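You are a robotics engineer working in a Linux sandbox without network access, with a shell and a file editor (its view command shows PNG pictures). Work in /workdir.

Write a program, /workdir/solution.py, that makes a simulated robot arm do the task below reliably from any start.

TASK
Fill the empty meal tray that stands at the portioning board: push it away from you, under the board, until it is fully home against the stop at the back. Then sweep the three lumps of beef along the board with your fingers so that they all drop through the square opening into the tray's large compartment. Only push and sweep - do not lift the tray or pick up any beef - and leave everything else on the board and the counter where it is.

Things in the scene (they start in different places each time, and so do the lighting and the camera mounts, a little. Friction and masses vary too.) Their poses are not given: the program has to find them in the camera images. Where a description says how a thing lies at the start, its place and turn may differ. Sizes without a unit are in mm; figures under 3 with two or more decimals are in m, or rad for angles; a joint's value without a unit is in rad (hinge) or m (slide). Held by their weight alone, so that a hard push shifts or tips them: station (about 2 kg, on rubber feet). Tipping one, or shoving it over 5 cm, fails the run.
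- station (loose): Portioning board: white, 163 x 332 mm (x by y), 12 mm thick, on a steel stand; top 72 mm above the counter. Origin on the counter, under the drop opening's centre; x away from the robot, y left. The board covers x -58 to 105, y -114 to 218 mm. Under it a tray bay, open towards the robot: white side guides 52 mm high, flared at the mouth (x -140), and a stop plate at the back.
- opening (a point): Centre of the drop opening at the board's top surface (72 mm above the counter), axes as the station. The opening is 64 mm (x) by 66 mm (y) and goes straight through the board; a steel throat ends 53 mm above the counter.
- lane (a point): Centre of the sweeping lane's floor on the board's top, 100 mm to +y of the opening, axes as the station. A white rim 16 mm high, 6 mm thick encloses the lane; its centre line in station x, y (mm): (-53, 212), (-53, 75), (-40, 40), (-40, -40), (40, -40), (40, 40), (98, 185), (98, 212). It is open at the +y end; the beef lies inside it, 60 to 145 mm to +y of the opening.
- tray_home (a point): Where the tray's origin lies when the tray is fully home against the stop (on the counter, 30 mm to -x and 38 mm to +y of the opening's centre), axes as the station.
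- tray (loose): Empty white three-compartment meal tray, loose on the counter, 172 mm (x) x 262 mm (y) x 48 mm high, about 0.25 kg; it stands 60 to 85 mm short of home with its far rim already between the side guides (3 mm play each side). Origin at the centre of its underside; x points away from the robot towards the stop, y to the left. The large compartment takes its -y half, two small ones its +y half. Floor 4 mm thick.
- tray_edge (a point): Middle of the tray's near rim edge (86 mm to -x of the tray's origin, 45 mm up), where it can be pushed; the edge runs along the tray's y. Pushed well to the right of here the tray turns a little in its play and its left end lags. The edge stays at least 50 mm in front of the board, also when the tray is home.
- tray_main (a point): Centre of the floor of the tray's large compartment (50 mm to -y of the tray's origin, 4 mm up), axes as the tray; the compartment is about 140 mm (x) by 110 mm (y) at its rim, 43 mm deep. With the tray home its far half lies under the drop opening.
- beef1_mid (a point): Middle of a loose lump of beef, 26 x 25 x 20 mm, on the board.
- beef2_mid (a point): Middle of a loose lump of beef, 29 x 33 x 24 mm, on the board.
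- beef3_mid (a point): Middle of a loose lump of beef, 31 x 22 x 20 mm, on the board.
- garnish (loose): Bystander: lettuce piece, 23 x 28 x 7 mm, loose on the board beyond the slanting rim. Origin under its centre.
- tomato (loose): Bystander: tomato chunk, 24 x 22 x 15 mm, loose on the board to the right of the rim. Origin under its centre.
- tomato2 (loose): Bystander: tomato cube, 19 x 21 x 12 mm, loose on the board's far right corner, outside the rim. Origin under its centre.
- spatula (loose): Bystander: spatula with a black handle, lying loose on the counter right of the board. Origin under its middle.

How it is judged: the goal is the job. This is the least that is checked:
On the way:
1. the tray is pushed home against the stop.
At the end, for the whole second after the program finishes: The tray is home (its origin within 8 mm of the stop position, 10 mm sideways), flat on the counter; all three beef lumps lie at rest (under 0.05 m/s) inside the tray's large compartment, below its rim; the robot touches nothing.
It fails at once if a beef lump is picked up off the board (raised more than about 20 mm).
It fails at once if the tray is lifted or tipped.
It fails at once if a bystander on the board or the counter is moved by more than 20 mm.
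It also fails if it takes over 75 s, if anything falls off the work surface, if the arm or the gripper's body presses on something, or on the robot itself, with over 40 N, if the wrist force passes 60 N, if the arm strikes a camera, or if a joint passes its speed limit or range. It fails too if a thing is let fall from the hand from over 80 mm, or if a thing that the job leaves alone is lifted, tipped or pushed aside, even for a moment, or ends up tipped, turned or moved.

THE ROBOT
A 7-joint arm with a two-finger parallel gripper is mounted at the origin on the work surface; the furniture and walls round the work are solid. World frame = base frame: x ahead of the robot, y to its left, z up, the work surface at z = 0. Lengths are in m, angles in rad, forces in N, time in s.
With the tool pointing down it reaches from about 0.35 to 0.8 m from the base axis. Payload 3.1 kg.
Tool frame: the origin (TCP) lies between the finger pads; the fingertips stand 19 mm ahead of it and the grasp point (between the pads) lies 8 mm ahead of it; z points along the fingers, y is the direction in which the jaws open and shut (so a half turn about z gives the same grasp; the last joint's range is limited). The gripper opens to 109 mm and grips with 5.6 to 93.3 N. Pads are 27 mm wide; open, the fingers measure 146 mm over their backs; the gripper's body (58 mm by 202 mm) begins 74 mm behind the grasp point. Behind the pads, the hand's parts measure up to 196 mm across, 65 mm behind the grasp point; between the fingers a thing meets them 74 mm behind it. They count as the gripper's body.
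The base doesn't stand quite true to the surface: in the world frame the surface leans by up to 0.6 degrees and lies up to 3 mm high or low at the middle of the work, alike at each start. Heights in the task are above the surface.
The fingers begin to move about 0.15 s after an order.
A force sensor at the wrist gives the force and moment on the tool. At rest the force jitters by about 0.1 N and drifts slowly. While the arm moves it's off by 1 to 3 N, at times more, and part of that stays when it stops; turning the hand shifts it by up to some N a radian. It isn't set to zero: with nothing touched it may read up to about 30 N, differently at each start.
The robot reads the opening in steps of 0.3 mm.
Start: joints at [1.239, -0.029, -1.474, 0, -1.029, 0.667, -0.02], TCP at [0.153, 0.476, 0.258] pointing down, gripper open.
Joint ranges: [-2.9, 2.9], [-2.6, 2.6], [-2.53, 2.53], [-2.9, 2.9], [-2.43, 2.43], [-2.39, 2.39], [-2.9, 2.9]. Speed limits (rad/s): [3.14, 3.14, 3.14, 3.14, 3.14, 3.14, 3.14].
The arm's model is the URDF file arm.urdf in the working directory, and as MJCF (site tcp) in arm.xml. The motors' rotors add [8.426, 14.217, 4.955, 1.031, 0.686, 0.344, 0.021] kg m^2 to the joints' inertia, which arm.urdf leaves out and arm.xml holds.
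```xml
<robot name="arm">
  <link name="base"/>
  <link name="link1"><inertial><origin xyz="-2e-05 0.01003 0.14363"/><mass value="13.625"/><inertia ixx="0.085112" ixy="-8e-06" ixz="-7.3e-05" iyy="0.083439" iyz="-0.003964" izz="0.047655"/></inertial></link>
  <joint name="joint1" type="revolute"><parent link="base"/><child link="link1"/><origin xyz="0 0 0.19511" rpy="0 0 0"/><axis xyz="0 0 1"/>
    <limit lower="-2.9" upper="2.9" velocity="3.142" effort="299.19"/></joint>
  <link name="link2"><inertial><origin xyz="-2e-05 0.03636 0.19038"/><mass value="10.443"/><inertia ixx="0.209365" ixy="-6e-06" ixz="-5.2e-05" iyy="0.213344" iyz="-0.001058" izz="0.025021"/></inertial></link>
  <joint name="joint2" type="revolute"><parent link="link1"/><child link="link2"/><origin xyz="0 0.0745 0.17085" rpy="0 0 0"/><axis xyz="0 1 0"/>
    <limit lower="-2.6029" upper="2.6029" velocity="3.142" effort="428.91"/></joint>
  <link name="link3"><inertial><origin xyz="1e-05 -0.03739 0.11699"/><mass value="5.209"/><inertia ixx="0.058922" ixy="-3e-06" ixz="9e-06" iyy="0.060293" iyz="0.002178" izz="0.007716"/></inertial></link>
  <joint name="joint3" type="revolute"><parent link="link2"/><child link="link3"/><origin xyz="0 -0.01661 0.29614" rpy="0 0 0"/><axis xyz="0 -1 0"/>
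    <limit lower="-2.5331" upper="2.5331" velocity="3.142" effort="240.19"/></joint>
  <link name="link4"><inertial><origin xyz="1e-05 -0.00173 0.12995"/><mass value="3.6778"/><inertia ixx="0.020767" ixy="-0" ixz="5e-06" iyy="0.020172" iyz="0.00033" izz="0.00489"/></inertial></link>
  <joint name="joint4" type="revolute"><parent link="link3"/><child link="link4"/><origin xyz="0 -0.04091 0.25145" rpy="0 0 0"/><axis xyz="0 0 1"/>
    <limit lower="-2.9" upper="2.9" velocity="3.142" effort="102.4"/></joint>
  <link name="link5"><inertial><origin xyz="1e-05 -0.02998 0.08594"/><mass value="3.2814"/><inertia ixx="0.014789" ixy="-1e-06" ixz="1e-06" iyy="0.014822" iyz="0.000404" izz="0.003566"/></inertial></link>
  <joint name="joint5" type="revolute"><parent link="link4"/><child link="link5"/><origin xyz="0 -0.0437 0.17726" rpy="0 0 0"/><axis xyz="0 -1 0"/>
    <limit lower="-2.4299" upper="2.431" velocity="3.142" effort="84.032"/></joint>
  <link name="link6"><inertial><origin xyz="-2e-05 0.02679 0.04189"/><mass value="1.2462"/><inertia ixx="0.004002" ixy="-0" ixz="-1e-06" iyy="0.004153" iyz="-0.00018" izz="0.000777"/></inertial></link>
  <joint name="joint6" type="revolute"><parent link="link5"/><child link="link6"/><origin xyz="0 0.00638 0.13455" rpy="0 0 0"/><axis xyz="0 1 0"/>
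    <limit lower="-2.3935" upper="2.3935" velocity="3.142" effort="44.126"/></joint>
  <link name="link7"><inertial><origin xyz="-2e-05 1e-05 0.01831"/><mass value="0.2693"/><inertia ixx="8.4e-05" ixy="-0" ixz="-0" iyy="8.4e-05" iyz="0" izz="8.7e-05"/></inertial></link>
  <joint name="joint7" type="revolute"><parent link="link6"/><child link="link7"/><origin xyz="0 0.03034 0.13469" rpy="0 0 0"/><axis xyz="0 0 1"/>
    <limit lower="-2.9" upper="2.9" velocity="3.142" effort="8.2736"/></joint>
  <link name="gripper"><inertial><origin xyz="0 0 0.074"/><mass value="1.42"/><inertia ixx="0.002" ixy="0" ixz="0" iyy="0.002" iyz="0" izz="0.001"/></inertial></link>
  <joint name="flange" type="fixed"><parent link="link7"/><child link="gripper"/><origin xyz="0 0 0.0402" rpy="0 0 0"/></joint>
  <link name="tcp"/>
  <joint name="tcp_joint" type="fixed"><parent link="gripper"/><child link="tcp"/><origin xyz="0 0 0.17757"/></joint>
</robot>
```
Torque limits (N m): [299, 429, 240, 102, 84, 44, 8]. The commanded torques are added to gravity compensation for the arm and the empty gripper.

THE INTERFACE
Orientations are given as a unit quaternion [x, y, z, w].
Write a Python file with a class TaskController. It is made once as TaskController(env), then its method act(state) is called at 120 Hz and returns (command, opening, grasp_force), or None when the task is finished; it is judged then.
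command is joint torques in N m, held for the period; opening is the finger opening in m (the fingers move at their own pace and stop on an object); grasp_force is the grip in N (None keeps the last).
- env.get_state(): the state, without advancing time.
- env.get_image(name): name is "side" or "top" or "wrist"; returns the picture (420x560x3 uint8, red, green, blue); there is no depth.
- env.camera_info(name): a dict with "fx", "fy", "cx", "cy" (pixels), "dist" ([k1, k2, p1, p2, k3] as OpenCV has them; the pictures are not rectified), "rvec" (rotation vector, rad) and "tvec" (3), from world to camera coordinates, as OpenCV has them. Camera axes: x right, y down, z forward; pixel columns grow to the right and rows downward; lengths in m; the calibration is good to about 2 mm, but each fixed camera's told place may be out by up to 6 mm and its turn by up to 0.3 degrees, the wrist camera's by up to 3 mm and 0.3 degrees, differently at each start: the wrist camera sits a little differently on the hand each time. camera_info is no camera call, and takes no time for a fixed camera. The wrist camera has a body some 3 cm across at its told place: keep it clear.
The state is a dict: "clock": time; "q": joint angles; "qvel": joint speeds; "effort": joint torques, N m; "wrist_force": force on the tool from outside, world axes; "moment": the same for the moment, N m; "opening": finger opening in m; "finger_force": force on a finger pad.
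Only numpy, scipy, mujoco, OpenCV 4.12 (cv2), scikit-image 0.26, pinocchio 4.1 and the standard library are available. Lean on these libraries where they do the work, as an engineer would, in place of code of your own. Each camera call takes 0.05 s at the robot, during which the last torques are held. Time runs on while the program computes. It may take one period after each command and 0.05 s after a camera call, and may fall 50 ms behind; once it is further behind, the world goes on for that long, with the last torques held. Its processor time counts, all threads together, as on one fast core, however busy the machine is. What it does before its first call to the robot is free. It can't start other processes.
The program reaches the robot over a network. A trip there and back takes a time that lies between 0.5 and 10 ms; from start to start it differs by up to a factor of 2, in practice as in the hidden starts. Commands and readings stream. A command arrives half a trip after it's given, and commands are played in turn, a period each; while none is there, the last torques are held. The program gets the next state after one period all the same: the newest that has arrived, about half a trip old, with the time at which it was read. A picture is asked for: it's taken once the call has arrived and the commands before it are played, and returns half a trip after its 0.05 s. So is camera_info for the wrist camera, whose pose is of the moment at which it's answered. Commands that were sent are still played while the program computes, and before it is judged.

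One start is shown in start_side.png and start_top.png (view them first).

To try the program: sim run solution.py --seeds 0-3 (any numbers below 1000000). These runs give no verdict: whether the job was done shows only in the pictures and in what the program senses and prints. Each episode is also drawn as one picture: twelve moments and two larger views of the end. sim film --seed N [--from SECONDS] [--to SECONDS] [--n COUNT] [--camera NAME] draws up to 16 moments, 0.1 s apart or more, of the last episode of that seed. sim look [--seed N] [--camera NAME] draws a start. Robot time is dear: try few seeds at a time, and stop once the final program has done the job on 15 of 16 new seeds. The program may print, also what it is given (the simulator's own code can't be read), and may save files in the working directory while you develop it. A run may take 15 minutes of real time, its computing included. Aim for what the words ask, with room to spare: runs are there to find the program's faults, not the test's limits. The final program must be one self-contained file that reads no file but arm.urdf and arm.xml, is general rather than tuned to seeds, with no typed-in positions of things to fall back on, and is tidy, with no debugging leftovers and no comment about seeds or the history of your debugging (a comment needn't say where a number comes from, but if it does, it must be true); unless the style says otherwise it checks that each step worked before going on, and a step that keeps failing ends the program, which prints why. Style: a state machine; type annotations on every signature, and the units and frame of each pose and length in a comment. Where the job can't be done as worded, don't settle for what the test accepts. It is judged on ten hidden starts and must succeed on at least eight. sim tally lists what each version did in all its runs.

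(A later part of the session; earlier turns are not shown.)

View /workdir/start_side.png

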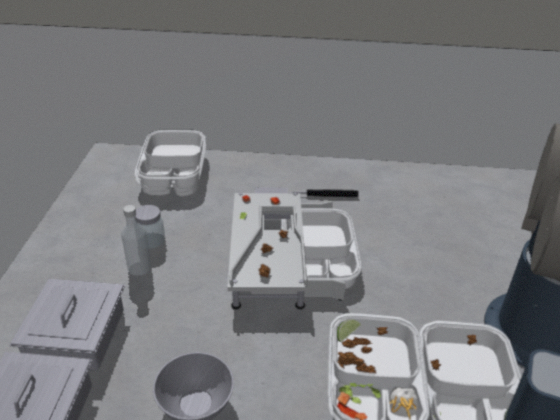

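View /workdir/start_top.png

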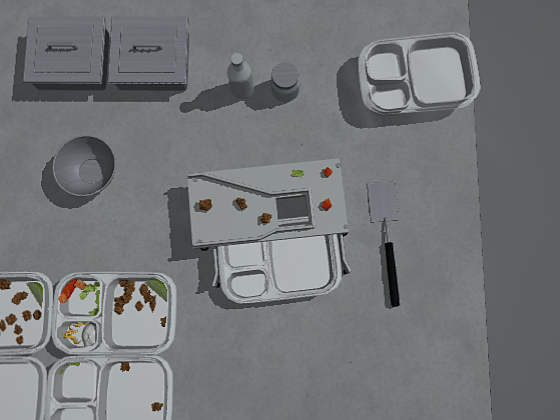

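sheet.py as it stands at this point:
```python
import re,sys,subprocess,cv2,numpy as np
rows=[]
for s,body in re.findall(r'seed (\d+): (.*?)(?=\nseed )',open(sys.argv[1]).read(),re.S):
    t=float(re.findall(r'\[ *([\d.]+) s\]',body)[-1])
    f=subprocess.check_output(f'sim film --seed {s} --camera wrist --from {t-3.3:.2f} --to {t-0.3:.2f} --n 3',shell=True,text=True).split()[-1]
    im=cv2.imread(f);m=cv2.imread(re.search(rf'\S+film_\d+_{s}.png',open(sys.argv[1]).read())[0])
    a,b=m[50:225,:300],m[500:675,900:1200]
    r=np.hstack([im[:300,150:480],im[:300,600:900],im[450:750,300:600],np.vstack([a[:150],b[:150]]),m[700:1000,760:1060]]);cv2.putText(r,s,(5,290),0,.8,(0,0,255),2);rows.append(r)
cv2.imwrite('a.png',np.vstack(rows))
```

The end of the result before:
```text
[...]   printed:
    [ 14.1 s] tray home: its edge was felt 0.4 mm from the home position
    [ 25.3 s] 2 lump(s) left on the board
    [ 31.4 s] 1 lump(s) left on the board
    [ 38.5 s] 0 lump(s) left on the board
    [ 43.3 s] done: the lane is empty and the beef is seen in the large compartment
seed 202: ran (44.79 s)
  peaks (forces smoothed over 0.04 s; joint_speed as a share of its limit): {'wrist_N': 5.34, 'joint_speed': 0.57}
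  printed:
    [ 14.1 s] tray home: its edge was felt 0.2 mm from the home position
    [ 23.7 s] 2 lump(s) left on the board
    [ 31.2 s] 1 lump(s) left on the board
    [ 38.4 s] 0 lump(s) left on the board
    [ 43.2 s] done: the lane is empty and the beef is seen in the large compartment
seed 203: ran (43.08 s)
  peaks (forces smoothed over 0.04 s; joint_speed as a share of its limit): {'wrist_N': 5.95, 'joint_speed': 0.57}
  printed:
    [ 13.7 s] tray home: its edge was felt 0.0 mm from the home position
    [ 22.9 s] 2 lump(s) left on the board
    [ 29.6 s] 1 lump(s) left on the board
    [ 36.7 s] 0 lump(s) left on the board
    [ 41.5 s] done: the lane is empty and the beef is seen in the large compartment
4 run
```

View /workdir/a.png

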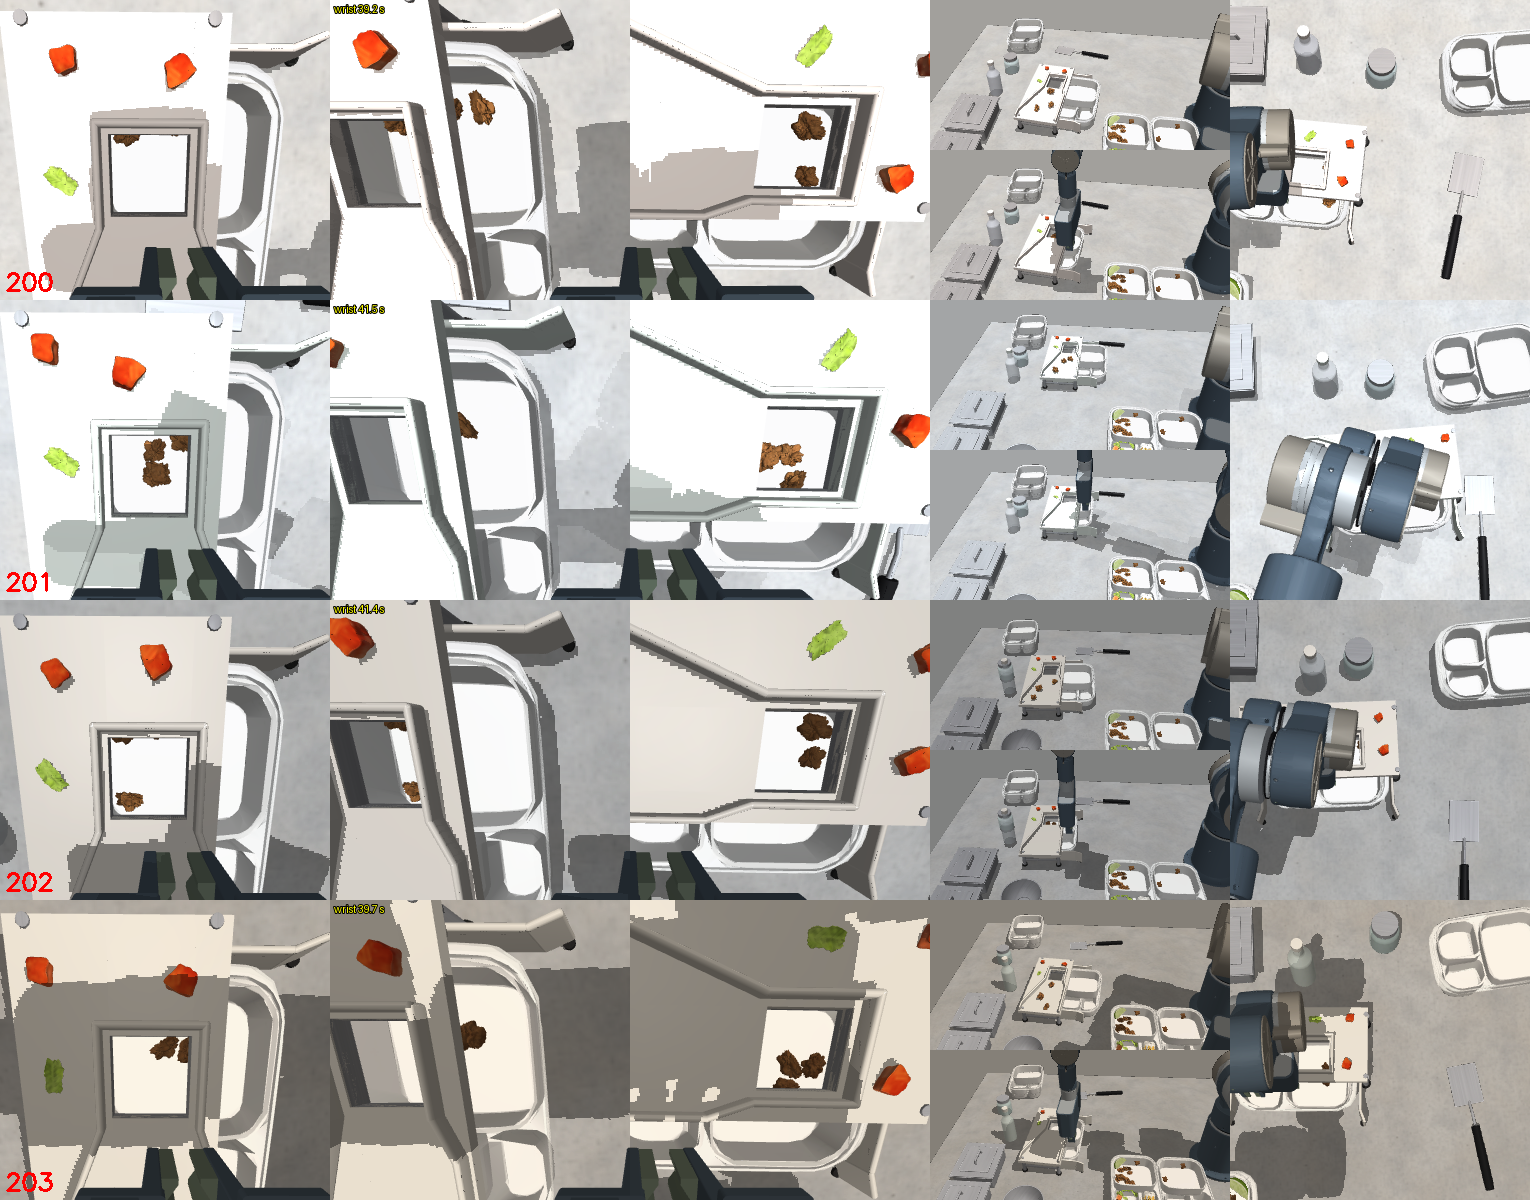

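```bash
cd /workdir; sim run solution.py --seeds 204-209 > f2.txt; grep -v drawn f2.txt; rm a.png; python sheet.py f2.txt
```

View /workdir/a.png

```text
seed 204: ran (44.99 s)
  peaks (forces smoothed over 0.04 s; joint_speed as a share of its limit): {'wrist_N': 5.75, 'joint_speed': 0.57}
  printed:
    [ 14.1 s] tray home: its edge was felt 0.2 mm from the home position
    [ 24.9 s] 2 lump(s) left on the board
    [ 31.8 s] 1 lump(s) left on the board
    [ 38.6 s] 0 lump(s) left on the board
    [ 43.4 s] done: the lane is empty and the beef is seen in the large compartment
seed 205: ran (45.42 s)
  peaks (forces smoothed over 0.04 s; joint_speed as a share of its limit): {'wrist_N': 5.85, 'joint_speed': 0.57}
  printed:
    [ 13.6 s] tray home: its edge was felt 0.1 mm from the home position
    [ 26.1 s] 2 lump(s) left on the board
    [ 32.7 s] 1 lump(s) left on the board
    [ 39.0 s] 0 lump(s) left on the board
    [ 43.8 s] done: the lane is empty and the beef is seen in the large compartment
seed 206: ran (44.06 s)
  peaks (forces smoothed over 0.04 s; joint_speed as a share of its limit): {'wrist_N': 6.02, 'joint_speed': 0.57}
  printed:
    [ 13.8 s] tray home: its edge was felt 0.2 mm from the home position
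    [ 24.7 s] 2 lump(s) left on the board
    [ 31.9 s] 1 lump(s) left on the board
    [ 37.6 s] 0 lump(s) left on the board
    [ 42.5 s] done: the lane is empty and the beef is seen in the large compartment
seed 207: ran (42.81 s)
  peaks (forces smoothed over 0.04 s; joint_speed as a share of its limit): {'wrist_N': 6.07, 'joint_speed': 0.57}
  printed:
    [ 13.5 s] tray home: its edge was felt 0.1 mm from the home position
    [ 23.0 s] 2 lump(s) left on the board
    [ 29.8 s] 1 lump(s) left on the board
    [ 36.4 s] 0 lump(s) left on the board
    [ 41.2 s] done: the lane is empty and the beef is seen in the large compartment
seed 208: ran (43.92 s)
  peaks (forces smoothed over 0.04 s; joint_speed as a share of its limit): {'wrist_N': 5.27, 'joint_speed': 0.57}
  printed:
    [ 13.5 s] tray home: its edge was felt 0.2 mm from the home position
    [ 23.8 s] 2 lump(s) left on the board
    [ 31.8 s] 1 lump(s) left on the board
    [ 37.5 s] 0 lump(s) left on the board
    [ 42.3 s] done: the lane is empty and the beef is seen in the large compartment
seed 209: ran (50.83 s)
  peaks (forces smoothed over 0.04 s; joint_speed as a share of its limit): {'wrist_N': 5.79, 'joint_speed': 0.57}
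  printed:
    [ 13.7 s] tray home: its edge was felt 0.0 mm from the home position
    [ 24.2 s] 2 lump(s) left on the board
    [ 31.7 s] 2 lump(s) left on the board
    [ 38.0 s] 1 lump(s) left on the board
    [ 44.4 s] 0 lump(s) left on the board
    [ 49.2 s] done: the lane is empty and the beef is seen in the large compartment
6 run
```

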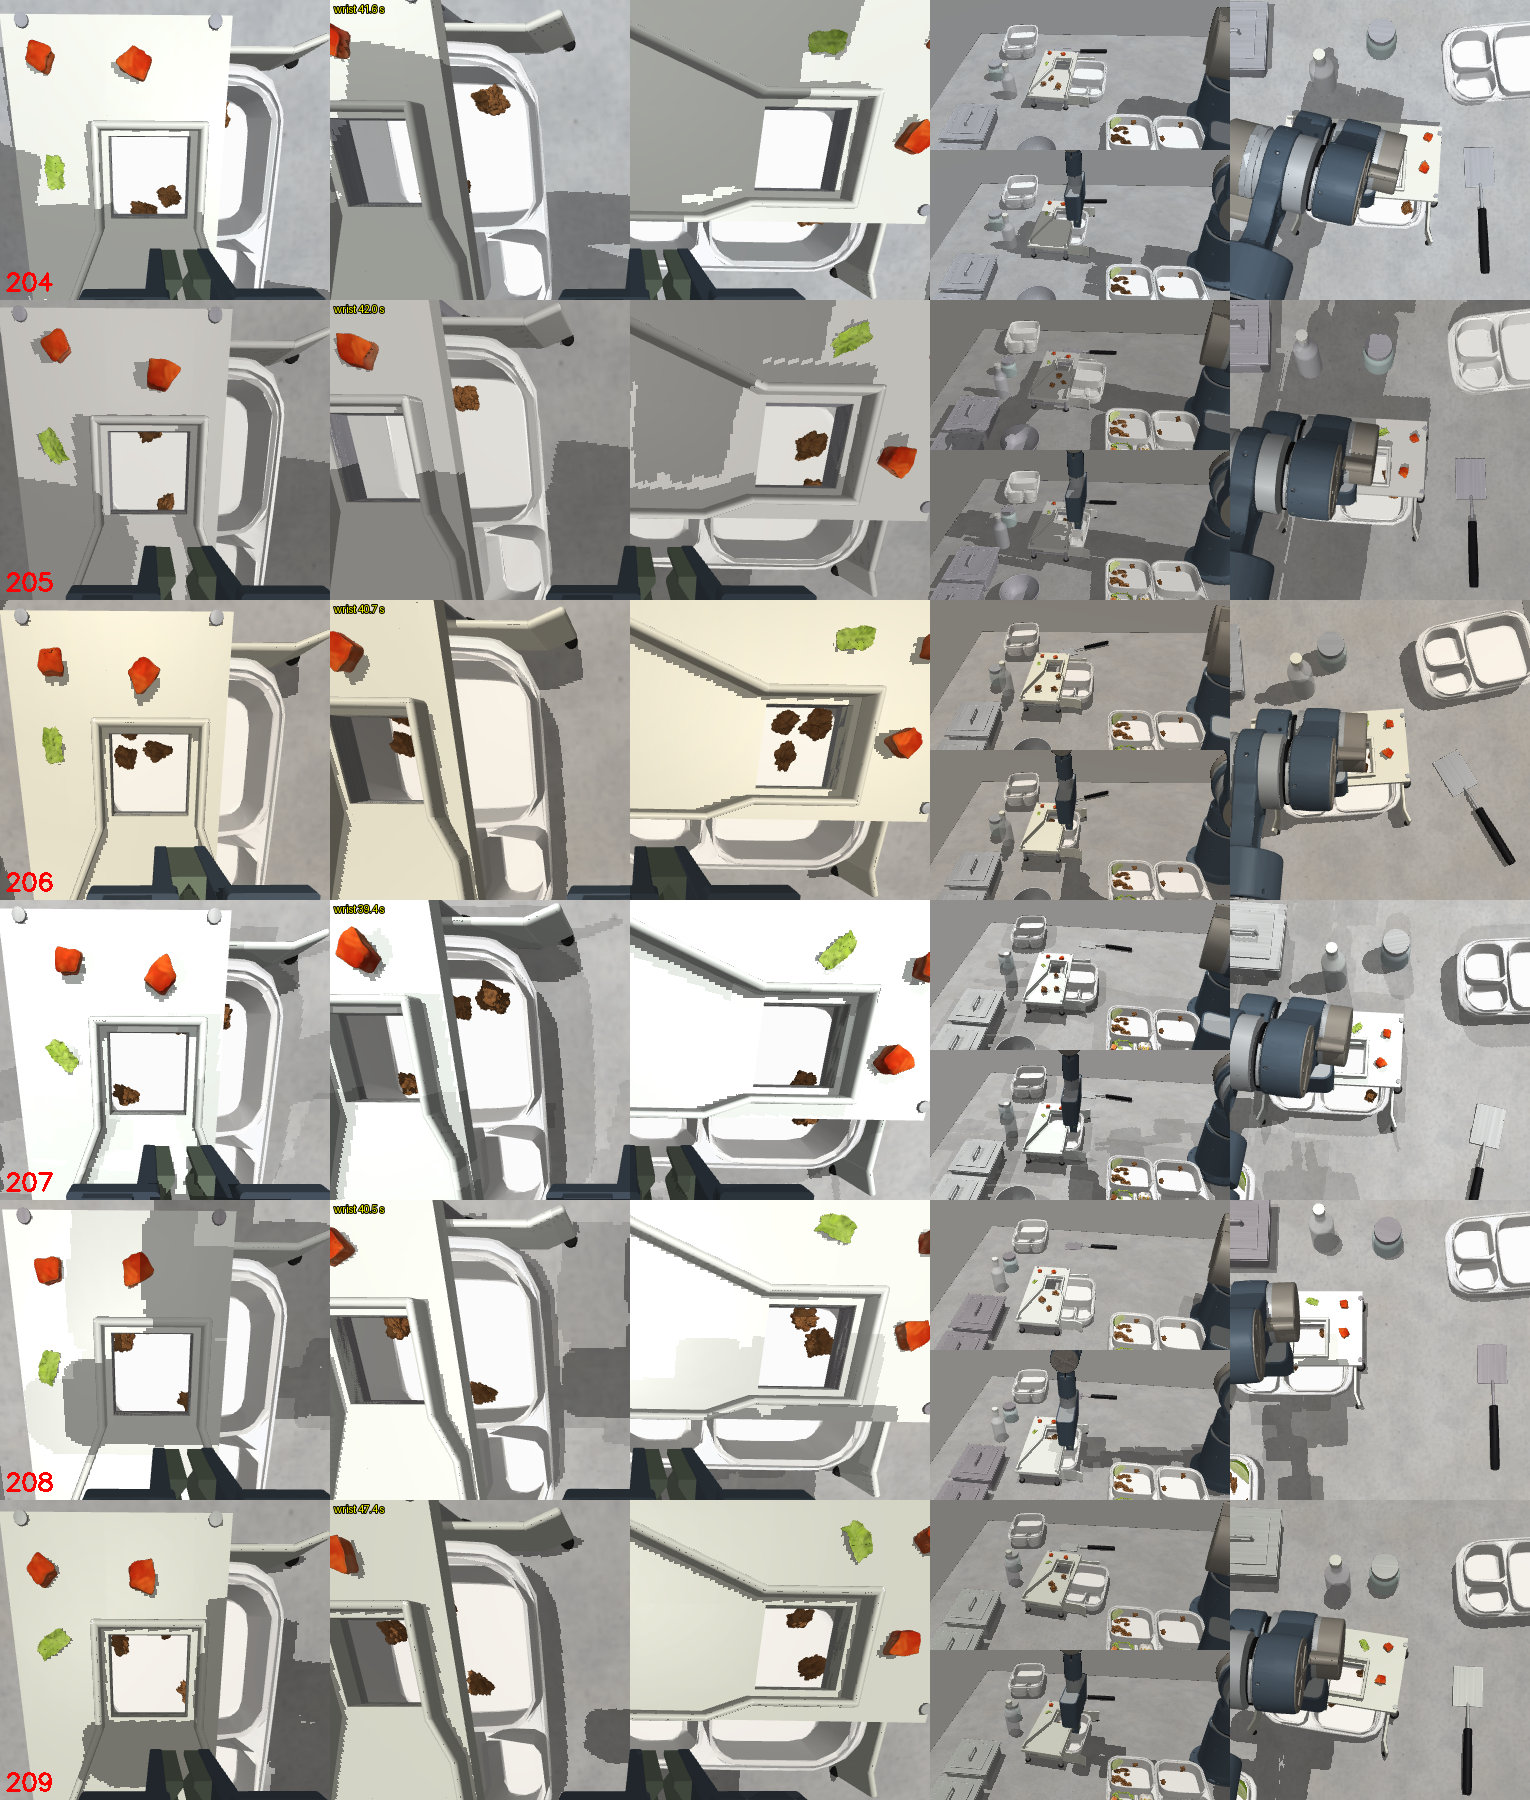

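```bash
cd /workdir; cp $(sim film --seed 209 --camera wrist --from 24 --to 32 --n 16 | awk '{print $2}') b.png; sim run solution.py --seeds 210-215 > f3.txt; grep -v drawn f3.txt; rm a.png; python sheet.py f3.txt; md5sum solution.py; sim tally
```

View /workdir/a.png

View /workdir/b.png

```text
seed 210: ran (43.89 s)
  peaks (forces smoothed over 0.04 s; joint_speed as a share of its limit): {'wrist_N': 5.24, 'joint_speed': 0.57}
  printed:
    [ 14.2 s] tray home: its edge was felt 0.3 mm from the home position
    [ 23.8 s] 2 lump(s) left on the board
    [ 30.4 s] 1 lump(s) left on the board
    [ 37.5 s] 0 lump(s) left on the board
    [ 42.3 s] done: the lane is empty and the beef is seen in the large compartment
seed 211: ran (45.23 s)
  peaks (forces smoothed over 0.04 s; joint_speed as a share of its limit): {'wrist_N': 5.23, 'joint_speed': 0.57}
  printed:
    [ 13.9 s] tray home: its edge was felt 0.2 mm from the home position
    [ 24.5 s] 2 lump(s) left on the board
    [ 31.6 s] 1 lump(s) left on the board
    [ 38.8 s] 0 lump(s) left on the board
    [ 43.6 s] done: the lane is empty and the beef is seen in the large compartment
seed 212: ran (44.17 s)
  peaks (forces smoothed over 0.04 s; joint_speed as a share of its limit): {'wrist_N': 5.04, 'joint_speed': 0.57}
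  printed:
    [ 14.3 s] tray home: its edge was felt 0.2 mm from the home position
    [ 24.5 s] 2 lump(s) left on the board
    [ 31.4 s] 1 lump(s) left on the board
    [ 37.8 s] 0 lump(s) left on the board
    [ 42.6 s] done: the lane is empty and the beef is seen in the large compartment
seed 213: ran (46.03 s)
  peaks (forces smoothed over 0.04 s; joint_speed as a share of its limit): {'wrist_N': 5.17, 'joint_speed': 0.56}
  printed:
    [ 13.8 s] tray home: its edge was felt 0.4 mm from the home position
    [ 26.6 s] 2 lump(s) left on the board
    [ 33.7 s] 1 lump(s) left on the board
    [ 39.6 s] 0 lump(s) left on the board
    [ 44.4 s] done: the lane is empty and the beef is seen in the large compartment
seed 214: ran (42.95 s)
  peaks (forces smoothed over 0.04 s; joint_speed as a share of its limit): {'wrist_N': 5.01, 'joint_speed': 0.57}
  printed:
    [ 13.7 s] tray home: its edge was felt 0.2 mm from the home position
    [ 23.6 s] 2 lump(s) left on the board
    [ 30.2 s] 1 lump(s) left on the board
    [ 36.5 s] 0 lump(s) left on the board
    [ 41.4 s] done: the lane is empty and the beef is seen in the large compartment
seed 215: ran (42.58 s)
  peaks (forces smoothed over 0.04 s; joint_speed as a share of its limit): {'wrist_N': 5.54, 'joint_speed': 0.58}
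  printed:
    [ 13.9 s] tray home: its edge was felt 0.3 mm from the home position
    [ 23.2 s] 2 lump(s) left on the board
    [ 29.5 s] 1 lump(s) left on the board
    [ 36.2 s] 0 lump(s) left on the board
    [ 41.0 s] done: the lane is empty and the beef is seen in the large compartment
6 run
e0349399933b9c40f4e00a6f0c9486ec  solution.py
version 1, probe.py: 6 runs, on seeds 0-5; peak wrist force 2 N, highest fall 0 mm, largest shift of a thing to be left alone 0 mm
version 2, probe2.py: 4 runs, on seeds 2-5; peak wrist force 3 N, highest fall 0 mm, largest shift of a thing to be left alone 0 mm
version 3, dev.py: 4 runs, on seeds 2-5; peak wrist force 8 N, highest fall 44 mm, largest shift of a thing to be left alone 0 mm
version 4, dev.py: 4 runs, on seeds 4-7; peak wrist force 6 N, highest fall 0 mm, largest shift of a thing to be left alone 0 mm
version 5, dev.py: 2 runs, on seeds 4-5; peak wrist force 6 N, highest fall 39 mm, largest shift of a thing to be left alone 0 mm
version 6, dev.py: 4 runs, on seeds 6-9; peak wrist force 6 N, highest fall 51 mm, largest shift of a thing to be left alone 0 mm
version 7, dev.py: 2 runs, on seeds 7,9; peak wrist force 6 N, highest fall 50 mm, largest shift of a thing to be left alone 0 mm
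version 8, solution.py: 4 runs, on seeds 100-103; peak wrist force 6 N, highest fall 49 mm, largest shift of a thing to be left alone 0 mm
version 9, solution.py as it stands: 16 runs, on seeds 200-215; peak wrist force 6 N, highest fall 53 mm, largest shift of a thing to be left alone 0 mm
```

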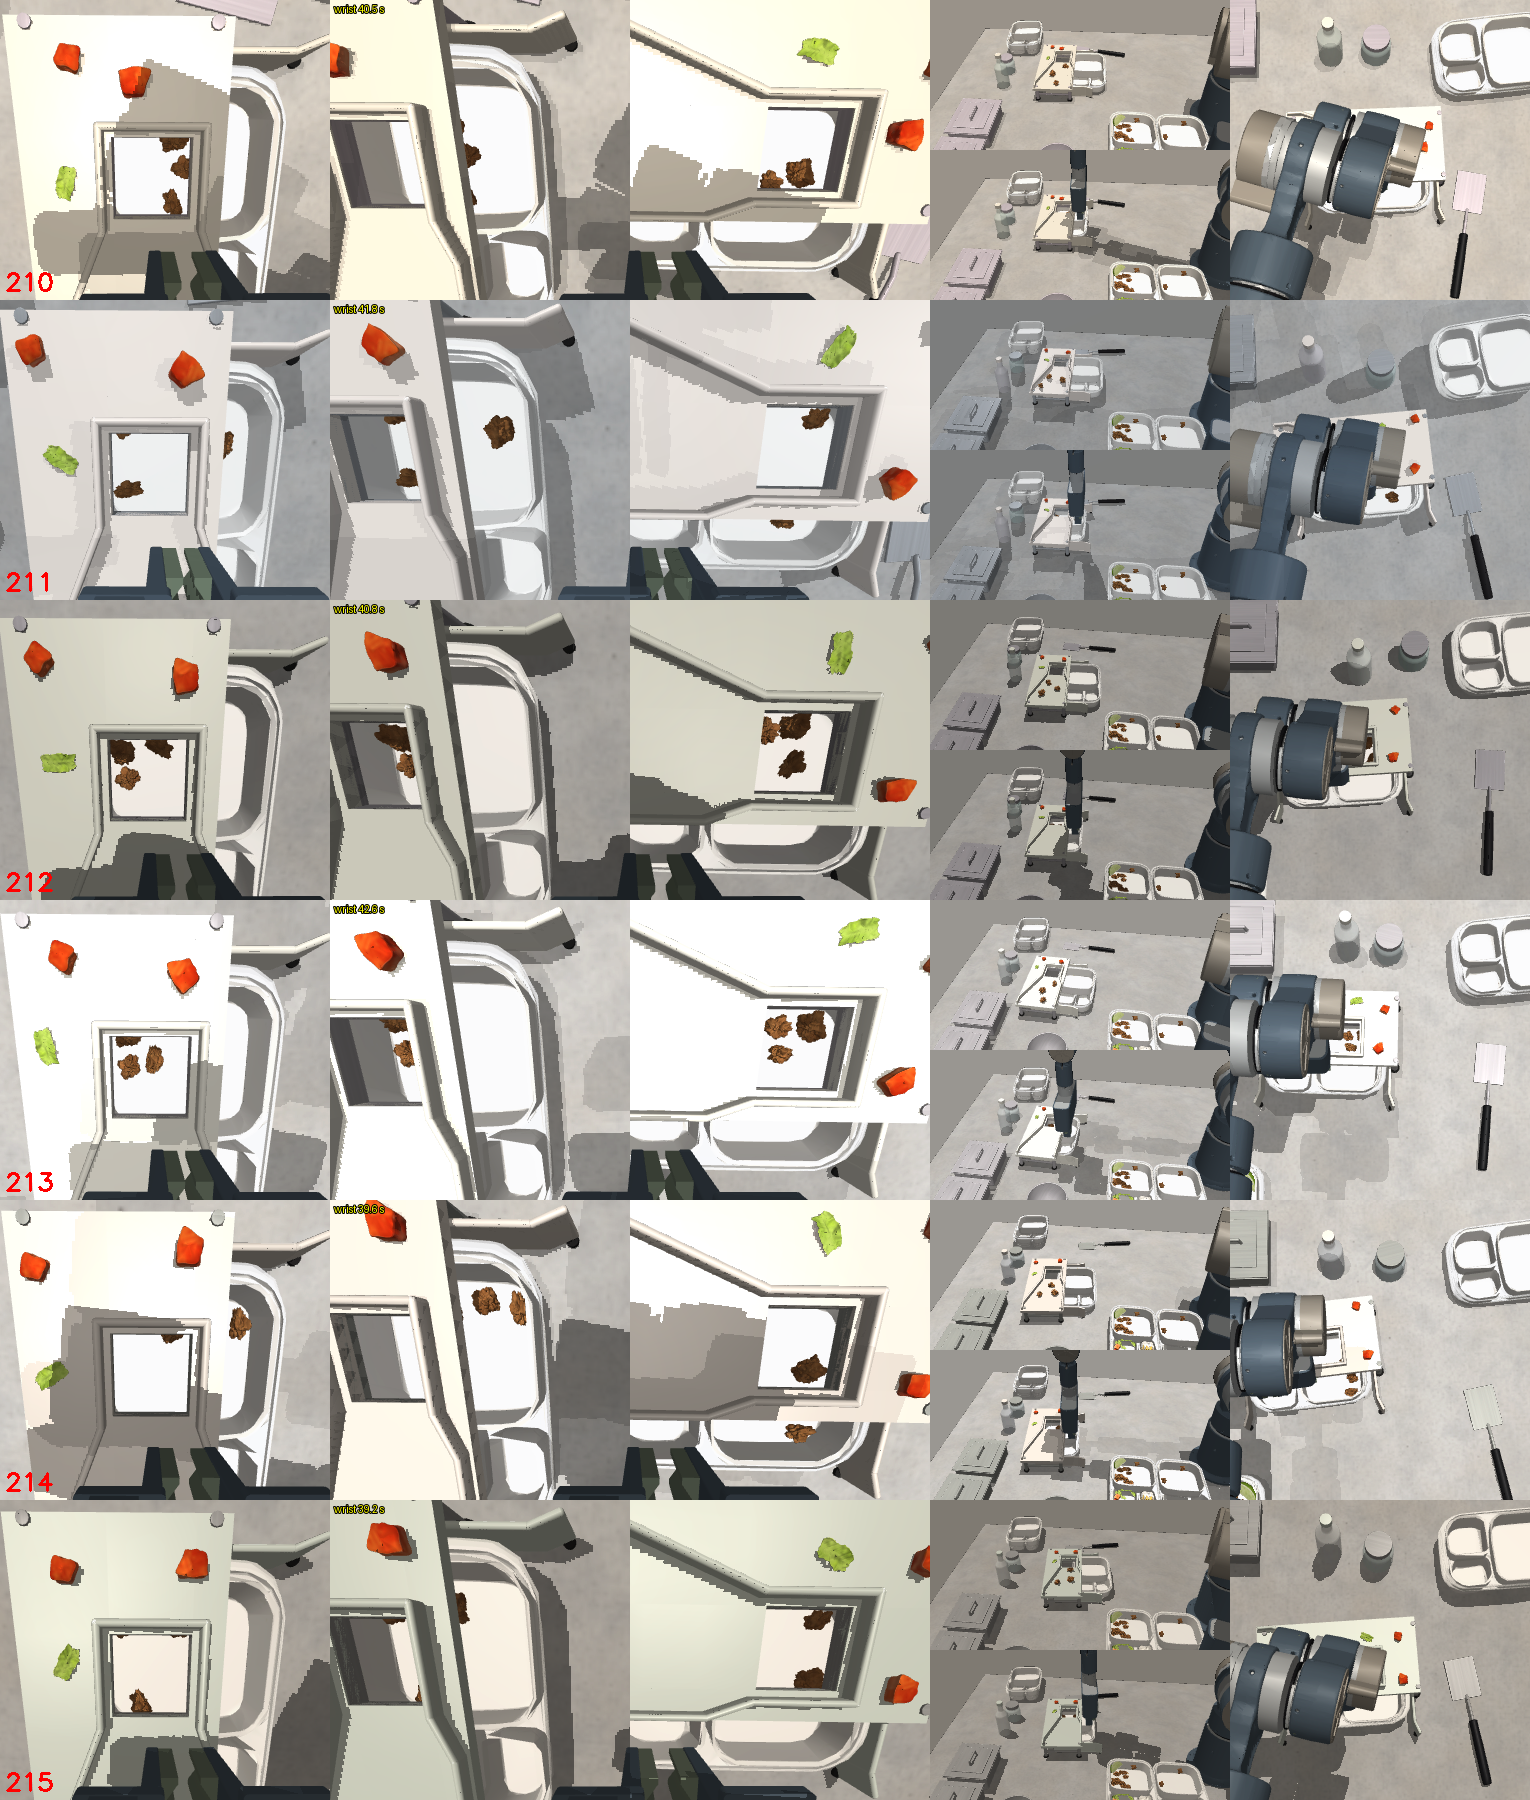

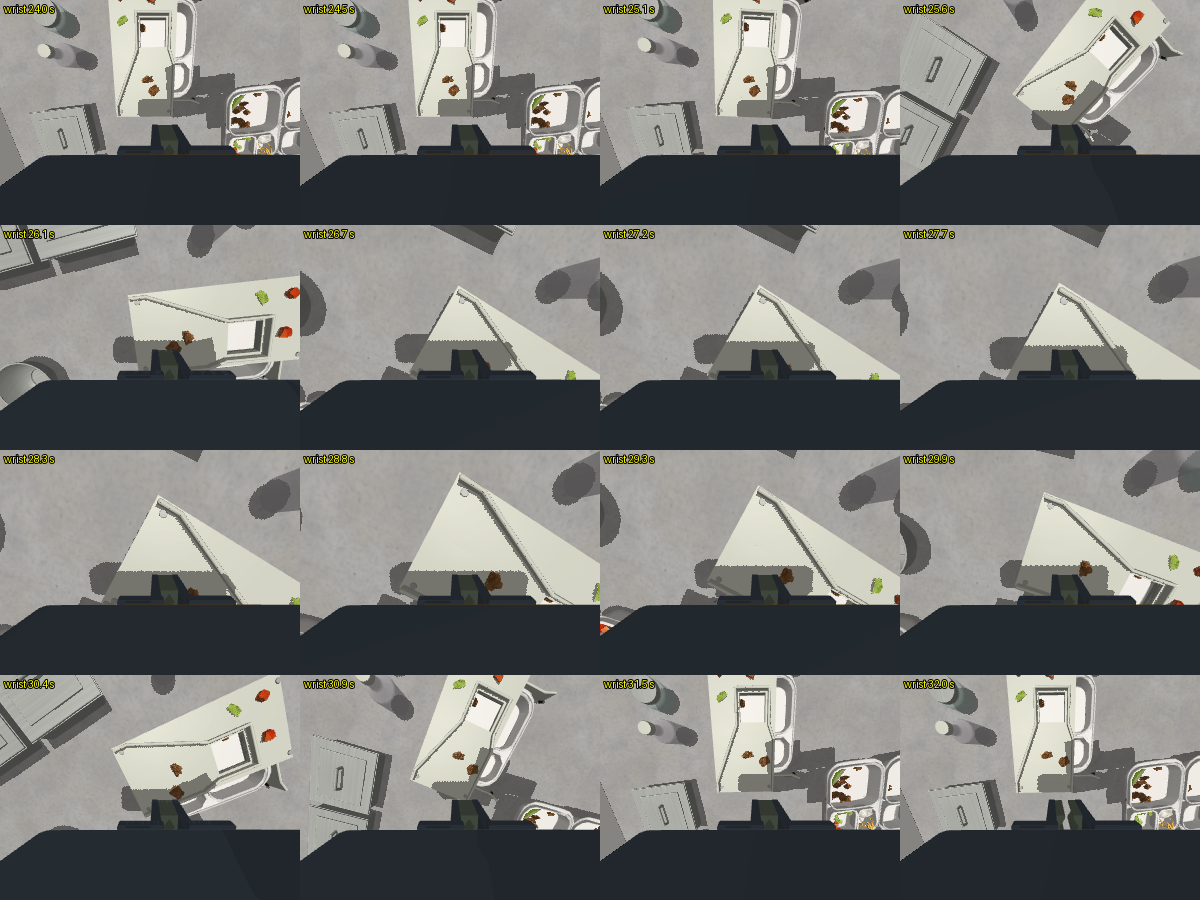

